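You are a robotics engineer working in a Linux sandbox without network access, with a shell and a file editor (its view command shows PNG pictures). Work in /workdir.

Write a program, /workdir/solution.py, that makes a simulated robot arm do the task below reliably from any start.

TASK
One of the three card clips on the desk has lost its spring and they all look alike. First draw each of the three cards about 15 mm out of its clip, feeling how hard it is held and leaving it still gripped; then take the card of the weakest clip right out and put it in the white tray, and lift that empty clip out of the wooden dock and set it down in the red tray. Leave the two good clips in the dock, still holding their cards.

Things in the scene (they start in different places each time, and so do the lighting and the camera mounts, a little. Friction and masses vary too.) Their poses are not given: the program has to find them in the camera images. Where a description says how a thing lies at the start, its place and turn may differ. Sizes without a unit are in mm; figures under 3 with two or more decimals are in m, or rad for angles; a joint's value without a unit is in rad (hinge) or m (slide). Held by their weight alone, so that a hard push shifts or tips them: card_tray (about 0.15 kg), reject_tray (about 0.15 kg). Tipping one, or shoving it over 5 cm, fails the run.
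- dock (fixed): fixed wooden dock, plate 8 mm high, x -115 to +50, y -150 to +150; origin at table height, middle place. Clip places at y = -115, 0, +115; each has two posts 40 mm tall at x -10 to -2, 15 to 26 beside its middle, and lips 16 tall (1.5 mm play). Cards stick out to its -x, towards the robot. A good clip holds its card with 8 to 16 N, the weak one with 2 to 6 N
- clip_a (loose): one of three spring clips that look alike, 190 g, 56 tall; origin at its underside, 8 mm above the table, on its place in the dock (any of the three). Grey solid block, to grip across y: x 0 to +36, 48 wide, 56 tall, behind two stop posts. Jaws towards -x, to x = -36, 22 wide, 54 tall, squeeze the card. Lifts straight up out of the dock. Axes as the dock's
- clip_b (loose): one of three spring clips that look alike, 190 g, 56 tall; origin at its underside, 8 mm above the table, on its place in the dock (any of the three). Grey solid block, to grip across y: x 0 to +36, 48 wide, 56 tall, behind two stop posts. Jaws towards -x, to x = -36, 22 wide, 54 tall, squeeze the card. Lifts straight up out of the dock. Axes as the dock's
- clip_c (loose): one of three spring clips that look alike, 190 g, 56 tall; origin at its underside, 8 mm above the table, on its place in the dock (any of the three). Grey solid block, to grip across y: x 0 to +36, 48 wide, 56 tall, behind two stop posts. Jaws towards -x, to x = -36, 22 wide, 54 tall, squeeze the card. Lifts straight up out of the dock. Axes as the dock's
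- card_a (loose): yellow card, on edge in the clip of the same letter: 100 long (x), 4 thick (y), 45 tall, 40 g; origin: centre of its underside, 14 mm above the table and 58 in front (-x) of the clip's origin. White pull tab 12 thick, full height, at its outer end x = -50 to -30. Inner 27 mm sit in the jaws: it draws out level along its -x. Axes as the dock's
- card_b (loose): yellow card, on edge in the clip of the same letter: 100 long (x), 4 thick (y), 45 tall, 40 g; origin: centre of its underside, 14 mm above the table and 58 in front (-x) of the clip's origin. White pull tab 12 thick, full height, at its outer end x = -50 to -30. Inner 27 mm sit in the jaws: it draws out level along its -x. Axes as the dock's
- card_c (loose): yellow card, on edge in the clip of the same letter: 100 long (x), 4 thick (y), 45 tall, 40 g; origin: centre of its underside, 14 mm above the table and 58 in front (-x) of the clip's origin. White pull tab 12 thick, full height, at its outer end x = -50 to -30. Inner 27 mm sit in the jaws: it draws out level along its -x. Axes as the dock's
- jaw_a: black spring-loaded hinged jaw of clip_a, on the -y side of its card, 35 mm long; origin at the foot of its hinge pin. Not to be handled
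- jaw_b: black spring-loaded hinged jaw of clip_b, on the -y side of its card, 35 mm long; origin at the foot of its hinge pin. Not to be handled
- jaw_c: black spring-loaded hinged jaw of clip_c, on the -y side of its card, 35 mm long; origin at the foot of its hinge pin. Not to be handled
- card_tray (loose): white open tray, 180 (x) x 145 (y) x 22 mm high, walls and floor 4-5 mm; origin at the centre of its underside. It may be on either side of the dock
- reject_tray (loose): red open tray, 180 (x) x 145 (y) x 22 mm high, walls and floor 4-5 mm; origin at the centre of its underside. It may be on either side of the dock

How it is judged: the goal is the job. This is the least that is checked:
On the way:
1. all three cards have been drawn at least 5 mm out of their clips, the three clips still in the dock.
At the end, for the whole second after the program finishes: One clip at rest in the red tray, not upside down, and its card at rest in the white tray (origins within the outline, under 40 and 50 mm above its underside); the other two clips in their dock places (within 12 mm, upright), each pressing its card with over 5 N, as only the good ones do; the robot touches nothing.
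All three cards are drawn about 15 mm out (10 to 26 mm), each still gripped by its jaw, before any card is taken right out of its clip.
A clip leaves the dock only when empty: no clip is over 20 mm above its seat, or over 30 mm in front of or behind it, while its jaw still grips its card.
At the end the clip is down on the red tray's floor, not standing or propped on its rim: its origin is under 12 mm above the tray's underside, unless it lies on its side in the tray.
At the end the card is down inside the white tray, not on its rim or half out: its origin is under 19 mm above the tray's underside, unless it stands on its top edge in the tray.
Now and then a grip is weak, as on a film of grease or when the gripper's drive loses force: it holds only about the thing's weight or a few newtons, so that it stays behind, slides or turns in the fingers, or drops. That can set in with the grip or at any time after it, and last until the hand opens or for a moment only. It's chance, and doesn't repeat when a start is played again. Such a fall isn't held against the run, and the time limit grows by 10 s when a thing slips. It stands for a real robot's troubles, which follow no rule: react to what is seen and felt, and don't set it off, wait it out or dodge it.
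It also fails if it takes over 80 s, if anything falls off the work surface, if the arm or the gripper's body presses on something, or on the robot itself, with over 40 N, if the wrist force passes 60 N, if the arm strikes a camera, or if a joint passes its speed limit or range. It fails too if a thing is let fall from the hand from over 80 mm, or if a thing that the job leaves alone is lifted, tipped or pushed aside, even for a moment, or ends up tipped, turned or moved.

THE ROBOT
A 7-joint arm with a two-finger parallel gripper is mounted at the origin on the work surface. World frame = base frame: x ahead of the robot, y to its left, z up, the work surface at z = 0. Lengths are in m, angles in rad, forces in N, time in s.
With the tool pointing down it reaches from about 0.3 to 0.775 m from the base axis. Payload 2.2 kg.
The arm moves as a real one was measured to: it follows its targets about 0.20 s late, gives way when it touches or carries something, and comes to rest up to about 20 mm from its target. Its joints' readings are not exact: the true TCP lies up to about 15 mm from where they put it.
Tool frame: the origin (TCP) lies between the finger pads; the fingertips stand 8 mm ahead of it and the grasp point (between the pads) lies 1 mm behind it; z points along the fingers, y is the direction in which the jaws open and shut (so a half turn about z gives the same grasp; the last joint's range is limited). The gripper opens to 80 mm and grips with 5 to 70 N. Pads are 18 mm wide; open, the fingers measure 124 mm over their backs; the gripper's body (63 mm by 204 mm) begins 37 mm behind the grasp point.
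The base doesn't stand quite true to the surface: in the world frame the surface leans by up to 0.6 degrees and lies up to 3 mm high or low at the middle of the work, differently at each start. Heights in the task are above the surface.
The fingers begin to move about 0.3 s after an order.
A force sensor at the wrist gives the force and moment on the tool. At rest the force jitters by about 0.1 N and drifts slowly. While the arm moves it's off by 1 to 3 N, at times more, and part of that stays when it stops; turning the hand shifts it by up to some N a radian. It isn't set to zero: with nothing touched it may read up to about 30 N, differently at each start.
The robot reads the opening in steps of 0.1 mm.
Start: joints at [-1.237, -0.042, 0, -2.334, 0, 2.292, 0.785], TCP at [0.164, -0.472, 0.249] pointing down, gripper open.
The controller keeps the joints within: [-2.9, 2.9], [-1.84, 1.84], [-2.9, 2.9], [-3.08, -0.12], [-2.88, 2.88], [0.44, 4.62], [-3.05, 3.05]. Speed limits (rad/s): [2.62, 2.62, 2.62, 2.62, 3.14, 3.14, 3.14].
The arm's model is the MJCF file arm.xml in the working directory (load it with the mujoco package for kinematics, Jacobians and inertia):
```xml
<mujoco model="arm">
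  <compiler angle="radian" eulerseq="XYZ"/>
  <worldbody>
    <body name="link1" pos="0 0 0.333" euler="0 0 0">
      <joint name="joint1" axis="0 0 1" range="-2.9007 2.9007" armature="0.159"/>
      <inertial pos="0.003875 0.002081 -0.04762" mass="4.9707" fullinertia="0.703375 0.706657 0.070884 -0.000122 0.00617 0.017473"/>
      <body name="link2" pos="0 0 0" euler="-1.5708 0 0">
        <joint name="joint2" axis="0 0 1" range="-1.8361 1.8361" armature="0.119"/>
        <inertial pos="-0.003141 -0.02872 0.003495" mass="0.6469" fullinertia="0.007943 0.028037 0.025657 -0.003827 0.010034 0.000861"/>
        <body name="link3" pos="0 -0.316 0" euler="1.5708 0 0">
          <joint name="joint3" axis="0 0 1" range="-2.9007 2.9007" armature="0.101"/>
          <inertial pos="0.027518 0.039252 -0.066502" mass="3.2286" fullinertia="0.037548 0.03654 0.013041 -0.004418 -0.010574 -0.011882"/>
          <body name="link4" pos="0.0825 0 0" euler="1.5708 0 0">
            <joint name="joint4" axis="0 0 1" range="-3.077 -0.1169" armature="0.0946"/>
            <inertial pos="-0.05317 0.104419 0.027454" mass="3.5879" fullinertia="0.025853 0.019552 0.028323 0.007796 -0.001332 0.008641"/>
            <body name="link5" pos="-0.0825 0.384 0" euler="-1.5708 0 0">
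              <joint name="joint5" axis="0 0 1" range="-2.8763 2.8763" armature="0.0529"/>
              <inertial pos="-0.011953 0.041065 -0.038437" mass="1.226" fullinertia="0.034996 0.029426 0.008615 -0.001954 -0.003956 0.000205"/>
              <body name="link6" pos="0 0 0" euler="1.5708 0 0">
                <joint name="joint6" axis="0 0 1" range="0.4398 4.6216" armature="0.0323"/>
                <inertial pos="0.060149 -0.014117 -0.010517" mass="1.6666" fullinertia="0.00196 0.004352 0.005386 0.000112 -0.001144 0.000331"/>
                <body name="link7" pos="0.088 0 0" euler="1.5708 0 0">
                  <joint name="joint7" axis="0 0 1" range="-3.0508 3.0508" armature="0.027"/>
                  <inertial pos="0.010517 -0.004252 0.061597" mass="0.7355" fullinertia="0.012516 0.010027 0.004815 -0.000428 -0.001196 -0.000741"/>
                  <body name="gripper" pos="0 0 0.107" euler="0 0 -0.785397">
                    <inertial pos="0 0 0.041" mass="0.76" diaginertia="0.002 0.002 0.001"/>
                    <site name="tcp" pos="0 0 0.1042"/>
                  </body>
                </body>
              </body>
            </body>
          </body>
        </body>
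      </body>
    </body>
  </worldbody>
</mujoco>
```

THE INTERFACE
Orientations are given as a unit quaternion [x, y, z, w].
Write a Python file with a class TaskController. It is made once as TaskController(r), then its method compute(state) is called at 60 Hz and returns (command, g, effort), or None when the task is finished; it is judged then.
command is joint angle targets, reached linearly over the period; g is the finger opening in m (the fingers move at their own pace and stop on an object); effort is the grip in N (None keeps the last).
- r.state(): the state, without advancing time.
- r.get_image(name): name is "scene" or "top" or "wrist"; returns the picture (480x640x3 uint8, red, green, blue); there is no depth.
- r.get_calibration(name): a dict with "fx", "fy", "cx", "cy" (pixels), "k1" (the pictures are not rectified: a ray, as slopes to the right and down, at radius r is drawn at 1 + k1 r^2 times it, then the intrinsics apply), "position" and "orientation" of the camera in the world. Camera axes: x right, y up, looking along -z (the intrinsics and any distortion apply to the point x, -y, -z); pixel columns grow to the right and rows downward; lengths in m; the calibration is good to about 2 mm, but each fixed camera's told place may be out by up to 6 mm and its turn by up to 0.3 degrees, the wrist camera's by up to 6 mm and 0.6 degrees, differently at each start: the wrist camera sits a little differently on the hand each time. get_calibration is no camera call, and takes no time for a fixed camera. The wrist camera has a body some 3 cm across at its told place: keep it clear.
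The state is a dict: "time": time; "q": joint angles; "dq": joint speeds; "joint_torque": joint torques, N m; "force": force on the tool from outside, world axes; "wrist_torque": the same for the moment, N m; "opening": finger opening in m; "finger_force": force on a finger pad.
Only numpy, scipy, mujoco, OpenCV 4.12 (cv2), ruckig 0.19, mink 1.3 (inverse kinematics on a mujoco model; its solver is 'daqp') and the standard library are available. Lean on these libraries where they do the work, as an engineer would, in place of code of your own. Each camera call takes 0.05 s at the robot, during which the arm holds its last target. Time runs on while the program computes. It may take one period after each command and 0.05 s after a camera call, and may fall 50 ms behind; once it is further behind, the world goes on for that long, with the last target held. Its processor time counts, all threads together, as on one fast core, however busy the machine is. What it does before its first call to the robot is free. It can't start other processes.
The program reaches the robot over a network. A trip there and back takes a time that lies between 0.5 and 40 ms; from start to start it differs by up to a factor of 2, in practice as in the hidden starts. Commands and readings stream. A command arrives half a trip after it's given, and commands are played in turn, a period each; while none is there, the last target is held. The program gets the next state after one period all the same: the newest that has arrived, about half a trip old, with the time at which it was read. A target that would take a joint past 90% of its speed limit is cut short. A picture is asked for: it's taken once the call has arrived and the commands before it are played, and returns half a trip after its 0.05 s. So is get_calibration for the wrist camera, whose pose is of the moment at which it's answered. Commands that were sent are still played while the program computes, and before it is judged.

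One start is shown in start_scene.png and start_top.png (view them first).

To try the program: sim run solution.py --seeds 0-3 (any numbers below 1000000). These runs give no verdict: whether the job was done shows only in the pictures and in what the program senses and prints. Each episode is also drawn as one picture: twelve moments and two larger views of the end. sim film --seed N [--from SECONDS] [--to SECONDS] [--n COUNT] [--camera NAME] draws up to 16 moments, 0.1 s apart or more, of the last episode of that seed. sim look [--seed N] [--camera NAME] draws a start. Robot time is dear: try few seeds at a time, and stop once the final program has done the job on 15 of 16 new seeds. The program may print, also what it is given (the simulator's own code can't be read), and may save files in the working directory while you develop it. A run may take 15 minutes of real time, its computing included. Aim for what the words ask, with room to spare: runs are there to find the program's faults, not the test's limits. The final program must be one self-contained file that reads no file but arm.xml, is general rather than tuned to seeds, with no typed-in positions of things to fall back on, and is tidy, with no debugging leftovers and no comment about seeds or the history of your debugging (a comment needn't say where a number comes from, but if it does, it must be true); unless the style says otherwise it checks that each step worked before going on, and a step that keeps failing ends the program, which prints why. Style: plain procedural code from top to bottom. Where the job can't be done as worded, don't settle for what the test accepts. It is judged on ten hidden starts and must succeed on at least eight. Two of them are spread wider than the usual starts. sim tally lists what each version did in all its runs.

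View /workdir/start_scene.png

View /workdir/start_top.png

```bash
cd /workdir; ls -la; sim --help; nproc; python -V
```

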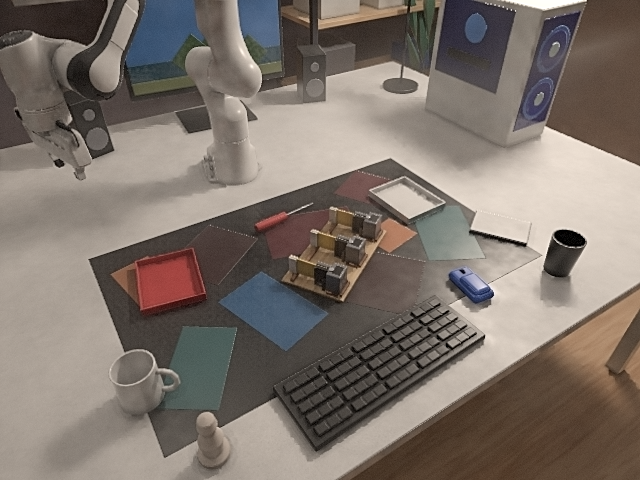

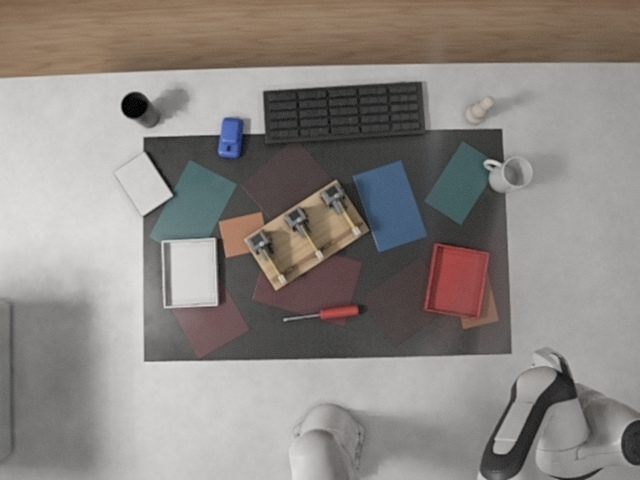

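```text
total 820
drwxr-xr-x  3 agent agent   4096 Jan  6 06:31 .
drwxr-xr-x 23 root  root    4096 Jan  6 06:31 ..
-rw-r--r--  1 agent agent   2539 Jan  1  1970 arm.xml
drwxr-xr-x  2 agent agent   4096 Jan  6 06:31 pics
-rw-r--r--  1 agent agent 447431 Jan  1  1970 start_scene.png
-rw-r--r--  1 agent agent 369965 Jan  1  1970 start_top.png
usage: sim [-h] {run,look,film,tally} ...

positional arguments:
  {run,look,film,tally}

options:
  -h, --help            show this help message and exit
4
Python 3.13.15
```

```bash
cd /workdir; for c in run look film tally; do sim $c --help; done; ls pics; for s in 1 2 3 4 5 6; do sim look --seed $s --camera top; done; ls pics
```

```text
usage: sim run [-h] [--seeds SEEDS] [--film] program

positional arguments:
  program

options:
  -h, --help     show this help message and exit
  --seeds SEEDS
  --film
usage: sim look [-h] [--seed SEED] [--camera CAMERA]

options:
  -h, --help       show this help message and exit
  --seed SEED
  --camera CAMERA
usage: sim film [-h] [--seed SEED] [--from START] [--to STOP] [--n N]
                [--camera CAMERA]

options:
  -h, --help       show this help message and exit
  --seed SEED
  --from START
  --to STOP
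  --n N
  --camera CAMERA
usage: sim tally [-h] [program]

positional arguments:
  program

options:
  -h, --help  show this help message and exit
picture: /workdir/pics/look_1.png
picture: /workdir/pics/look_2.png
picture: /workdir/pics/look_3.png
picture: /workdir/pics/look_4.png
picture: /workdir/pics/look_5.png
picture: /workdir/pics/look_6.png
look_1.png
look_2.png
look_3.png
look_4.png
look_5.png
look_6.png
```

```bash
cd /workdir; for s in 7 8 9 10 11 12; do sim look --seed $s --camera top; done; python -c "
import cv2,numpy as np
im=[cv2.imread(f'pics/look_{i}.png') for i in range(1,13)]
print(im[0].shape)
cv2.imwrite('m1.png',np.vstack([np.hstack(im[i:i+3]) for i in (0,3)]))
cv2.imwrite('m2.png',np.vstack([np.hstack(im[i:i+3]) for i in (6,9)]))"
```

View /workdir/m1.png

View /workdir/m2.png

```text
picture: /workdir/pics/look_7.png
picture: /workdir/pics/look_8.png
picture: /workdir/pics/look_9.png
picture: /workdir/pics/look_10.png
picture: /workdir/pics/look_11.png
picture: /workdir/pics/look_12.png
(480, 640, 3)
```

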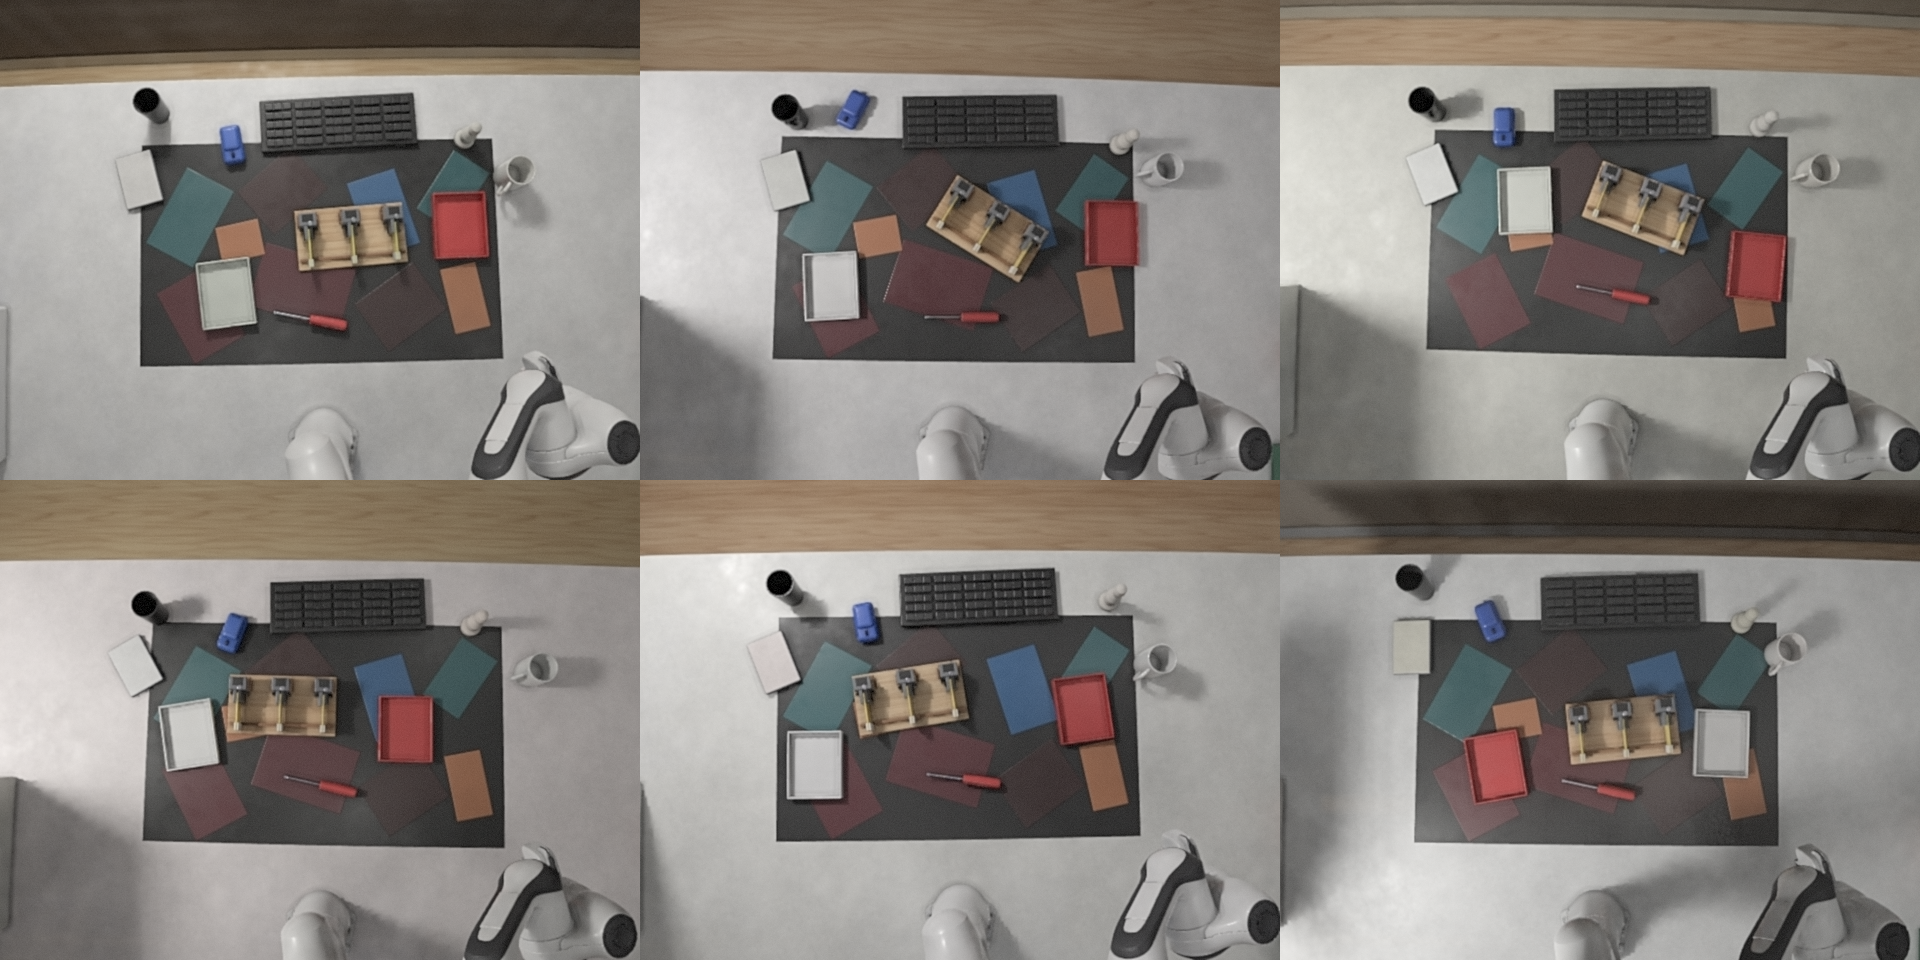

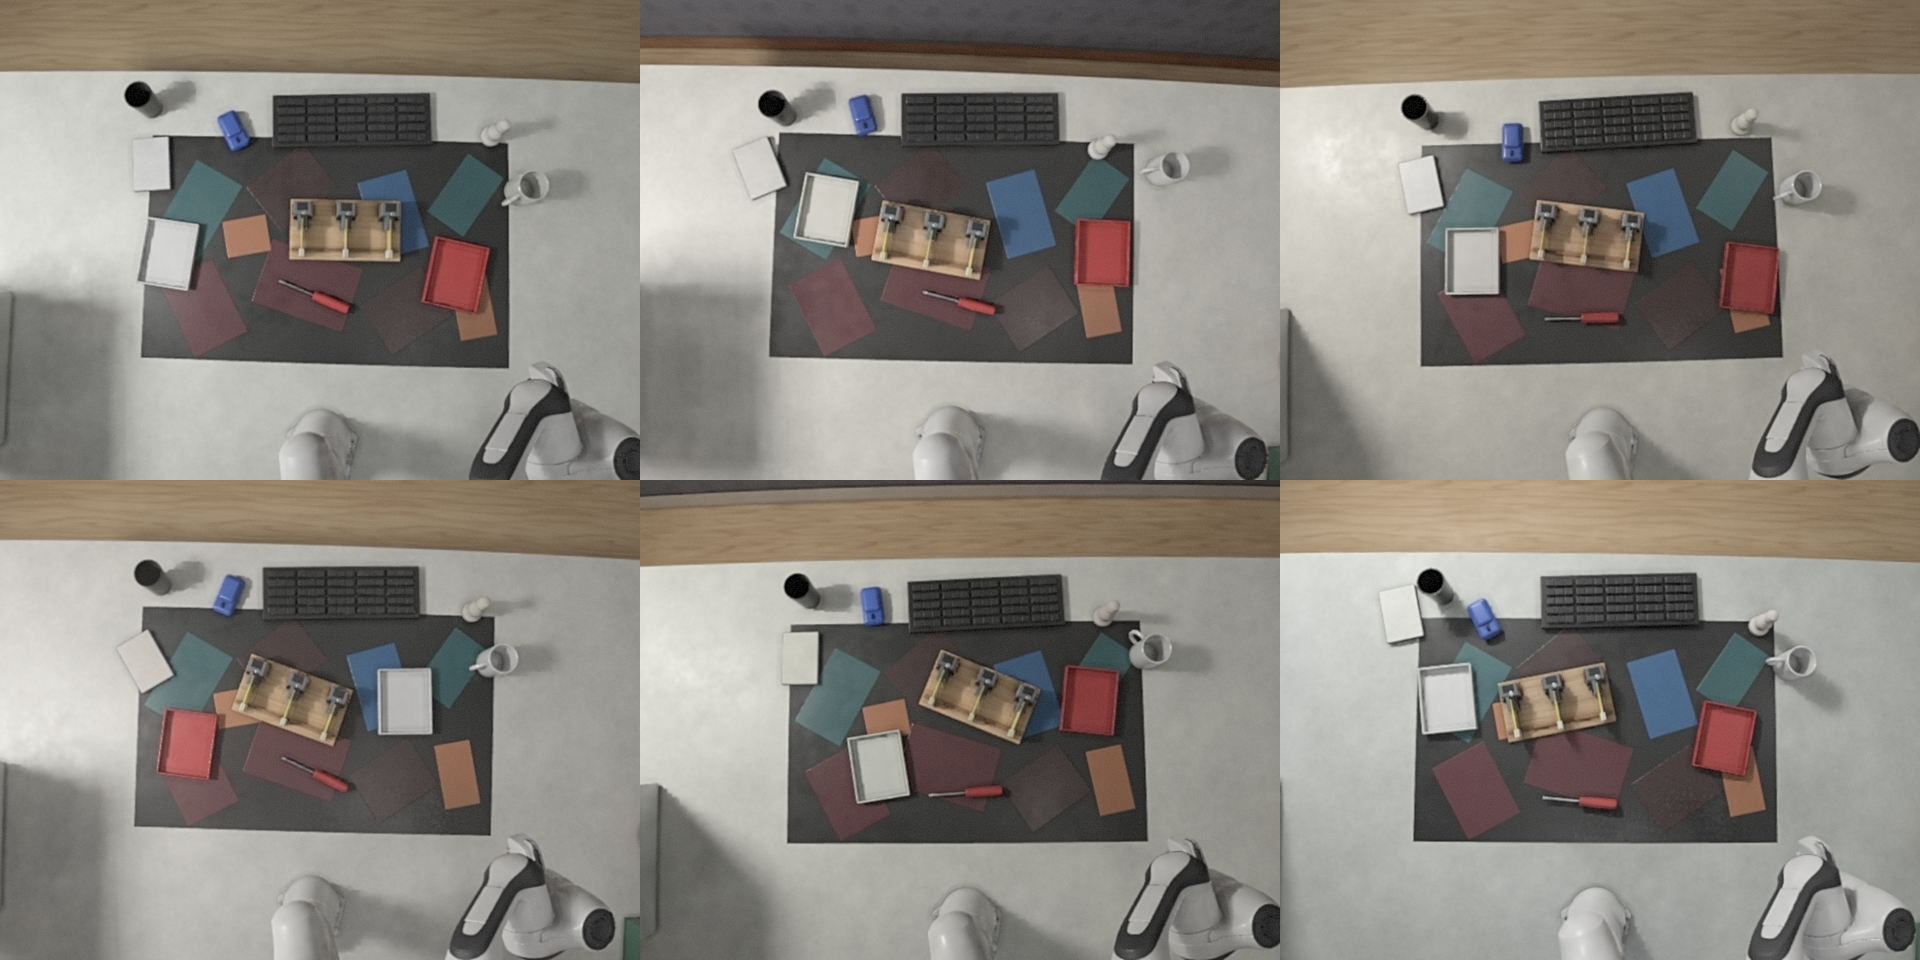

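```bash
cd /workdir; mkdir -p dev; cat > dev/p0.py <<'E'
import numpy as np, pickle, cv2, mujoco
from scipy.spatial.transform import Rotation as Ro
m=mujoco.MjModel.from_xml_path('arm.xml'); d=mujoco.MjData(m)
def fk(q):
    d.qpos[:]=q; mujoco.mj_kinematics(m,d); return d.site_xpos[0].copy(), d.site_xmat[0].reshape(3,3).copy()
class TaskController:
    def __init__(s,r):
        st=r.state(); print(st); p,R=fk(st['q']); print(p,R)
        o={}
        for n in ('top','scene','wrist'):
            c=r.get_calibration(n); print(n,c); o[n]=(r.get_image(n),c)
        print(R.T@(np.array(c['position'])-p), R.T@Ro.from_quat(c['orientation']).as_matrix())
        pickle.dump(o,open('dev/p0.pkl','wb')); cv2.imwrite('dev/w.png',o['wrist'][0][...,::-1])
    def compute(s,st): return None
E
sim run dev/p0.py --seeds 0
```

View /workdir/dev/w.png

```text
seed 0: ran (1.47 s)
  peaks (forces smoothed over 0.04 s; joint_speed as a share of its limit): {'wrist_N': 0.05, 'joint_speed': 0.0}
  printed:
    {'time': 0.0, 'q': array([-1.23710170e+00, -3.64199515e-02,  1.03346900e-04, -2.33752955e+00,
           -9.43160615e-08,  2.29199481e+00,  7.85403205e-01]), 'dq': array([-1.55982803e-03, -1.37596401e-03, -1.22596708e-03, -2.60951413e-05,
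            1.02888817e-03,  2.52301207e-03, -2.73086976e-04]), 'joint_torque': array([ -0.10859926, -27.78837536,  -0.05883384,  21.69336437,
             0.45656836,   2.60145195,   0.05167576]), 'force': array([  7.22525702,  14.17371127, -23.75925869]), 'wrist_torque': array([ 0.44779318, -0.0060466 ,  0.13030333]), 'finger_force': 0.0, 'opening': 0.08051799999999999}
    [ 0.16320169 -0.4706187   0.2450932 ] [[ 3.27614505e-01 -9.44806773e-01 -2.98295711e-03]
     [-9.44767516e-01 -3.27628084e-01  8.61272149e-03]
     [-9.11465812e-03 -3.45151062e-06 -9.99958461e-01]]
    top {'fx': 437.0282063513127, 'fy': 437.0282063513127, 'cx': 318.3410642912048, 'cy': 238.758222528212, 'k1': -0.046273004317087675, 'position': array([ 0.45536242, -0.00723855,  1.18856559]), 'orientation': array([-0.02366313,  0.02142727,  0.70937916, -0.70410378])}
    scene {'fx': 468.70346468131675, 'fy': 468.70346468131675, 'cx': 318.65547847290355, 'cy': 244.2756226738492, 'k1': 0.03553549792856625, 'position': array([ 1.27889432, -0.48166685,  0.81018503]), 'orientation': array([0.37065348, 0.1993443 , 0.43789658, 0.7944334 ])}
    wrist {'fx': 336.2281606117794, 'fy': 336.2281606117794, 'cx': 318.31839717960565, 'cy': 242.56968562970312, 'k1': -0.05499681160017201, 'position': array([ 0.17101712, -0.55804884,  0.32881389]), 'orientation': array([ 0.03299954, -0.19835709,  0.96588089, -0.16321643])}
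    [ 0.08439851  0.02126021 -0.08449354] [[ 8.12233389e-04  9.22683385e-01  3.85557662e-01]
     [ 9.99999178e-01 -1.13198975e-03  6.02336404e-04]
     [ 9.92213115e-04  3.85556856e-01 -9.22683546e-01]]
1 run
```

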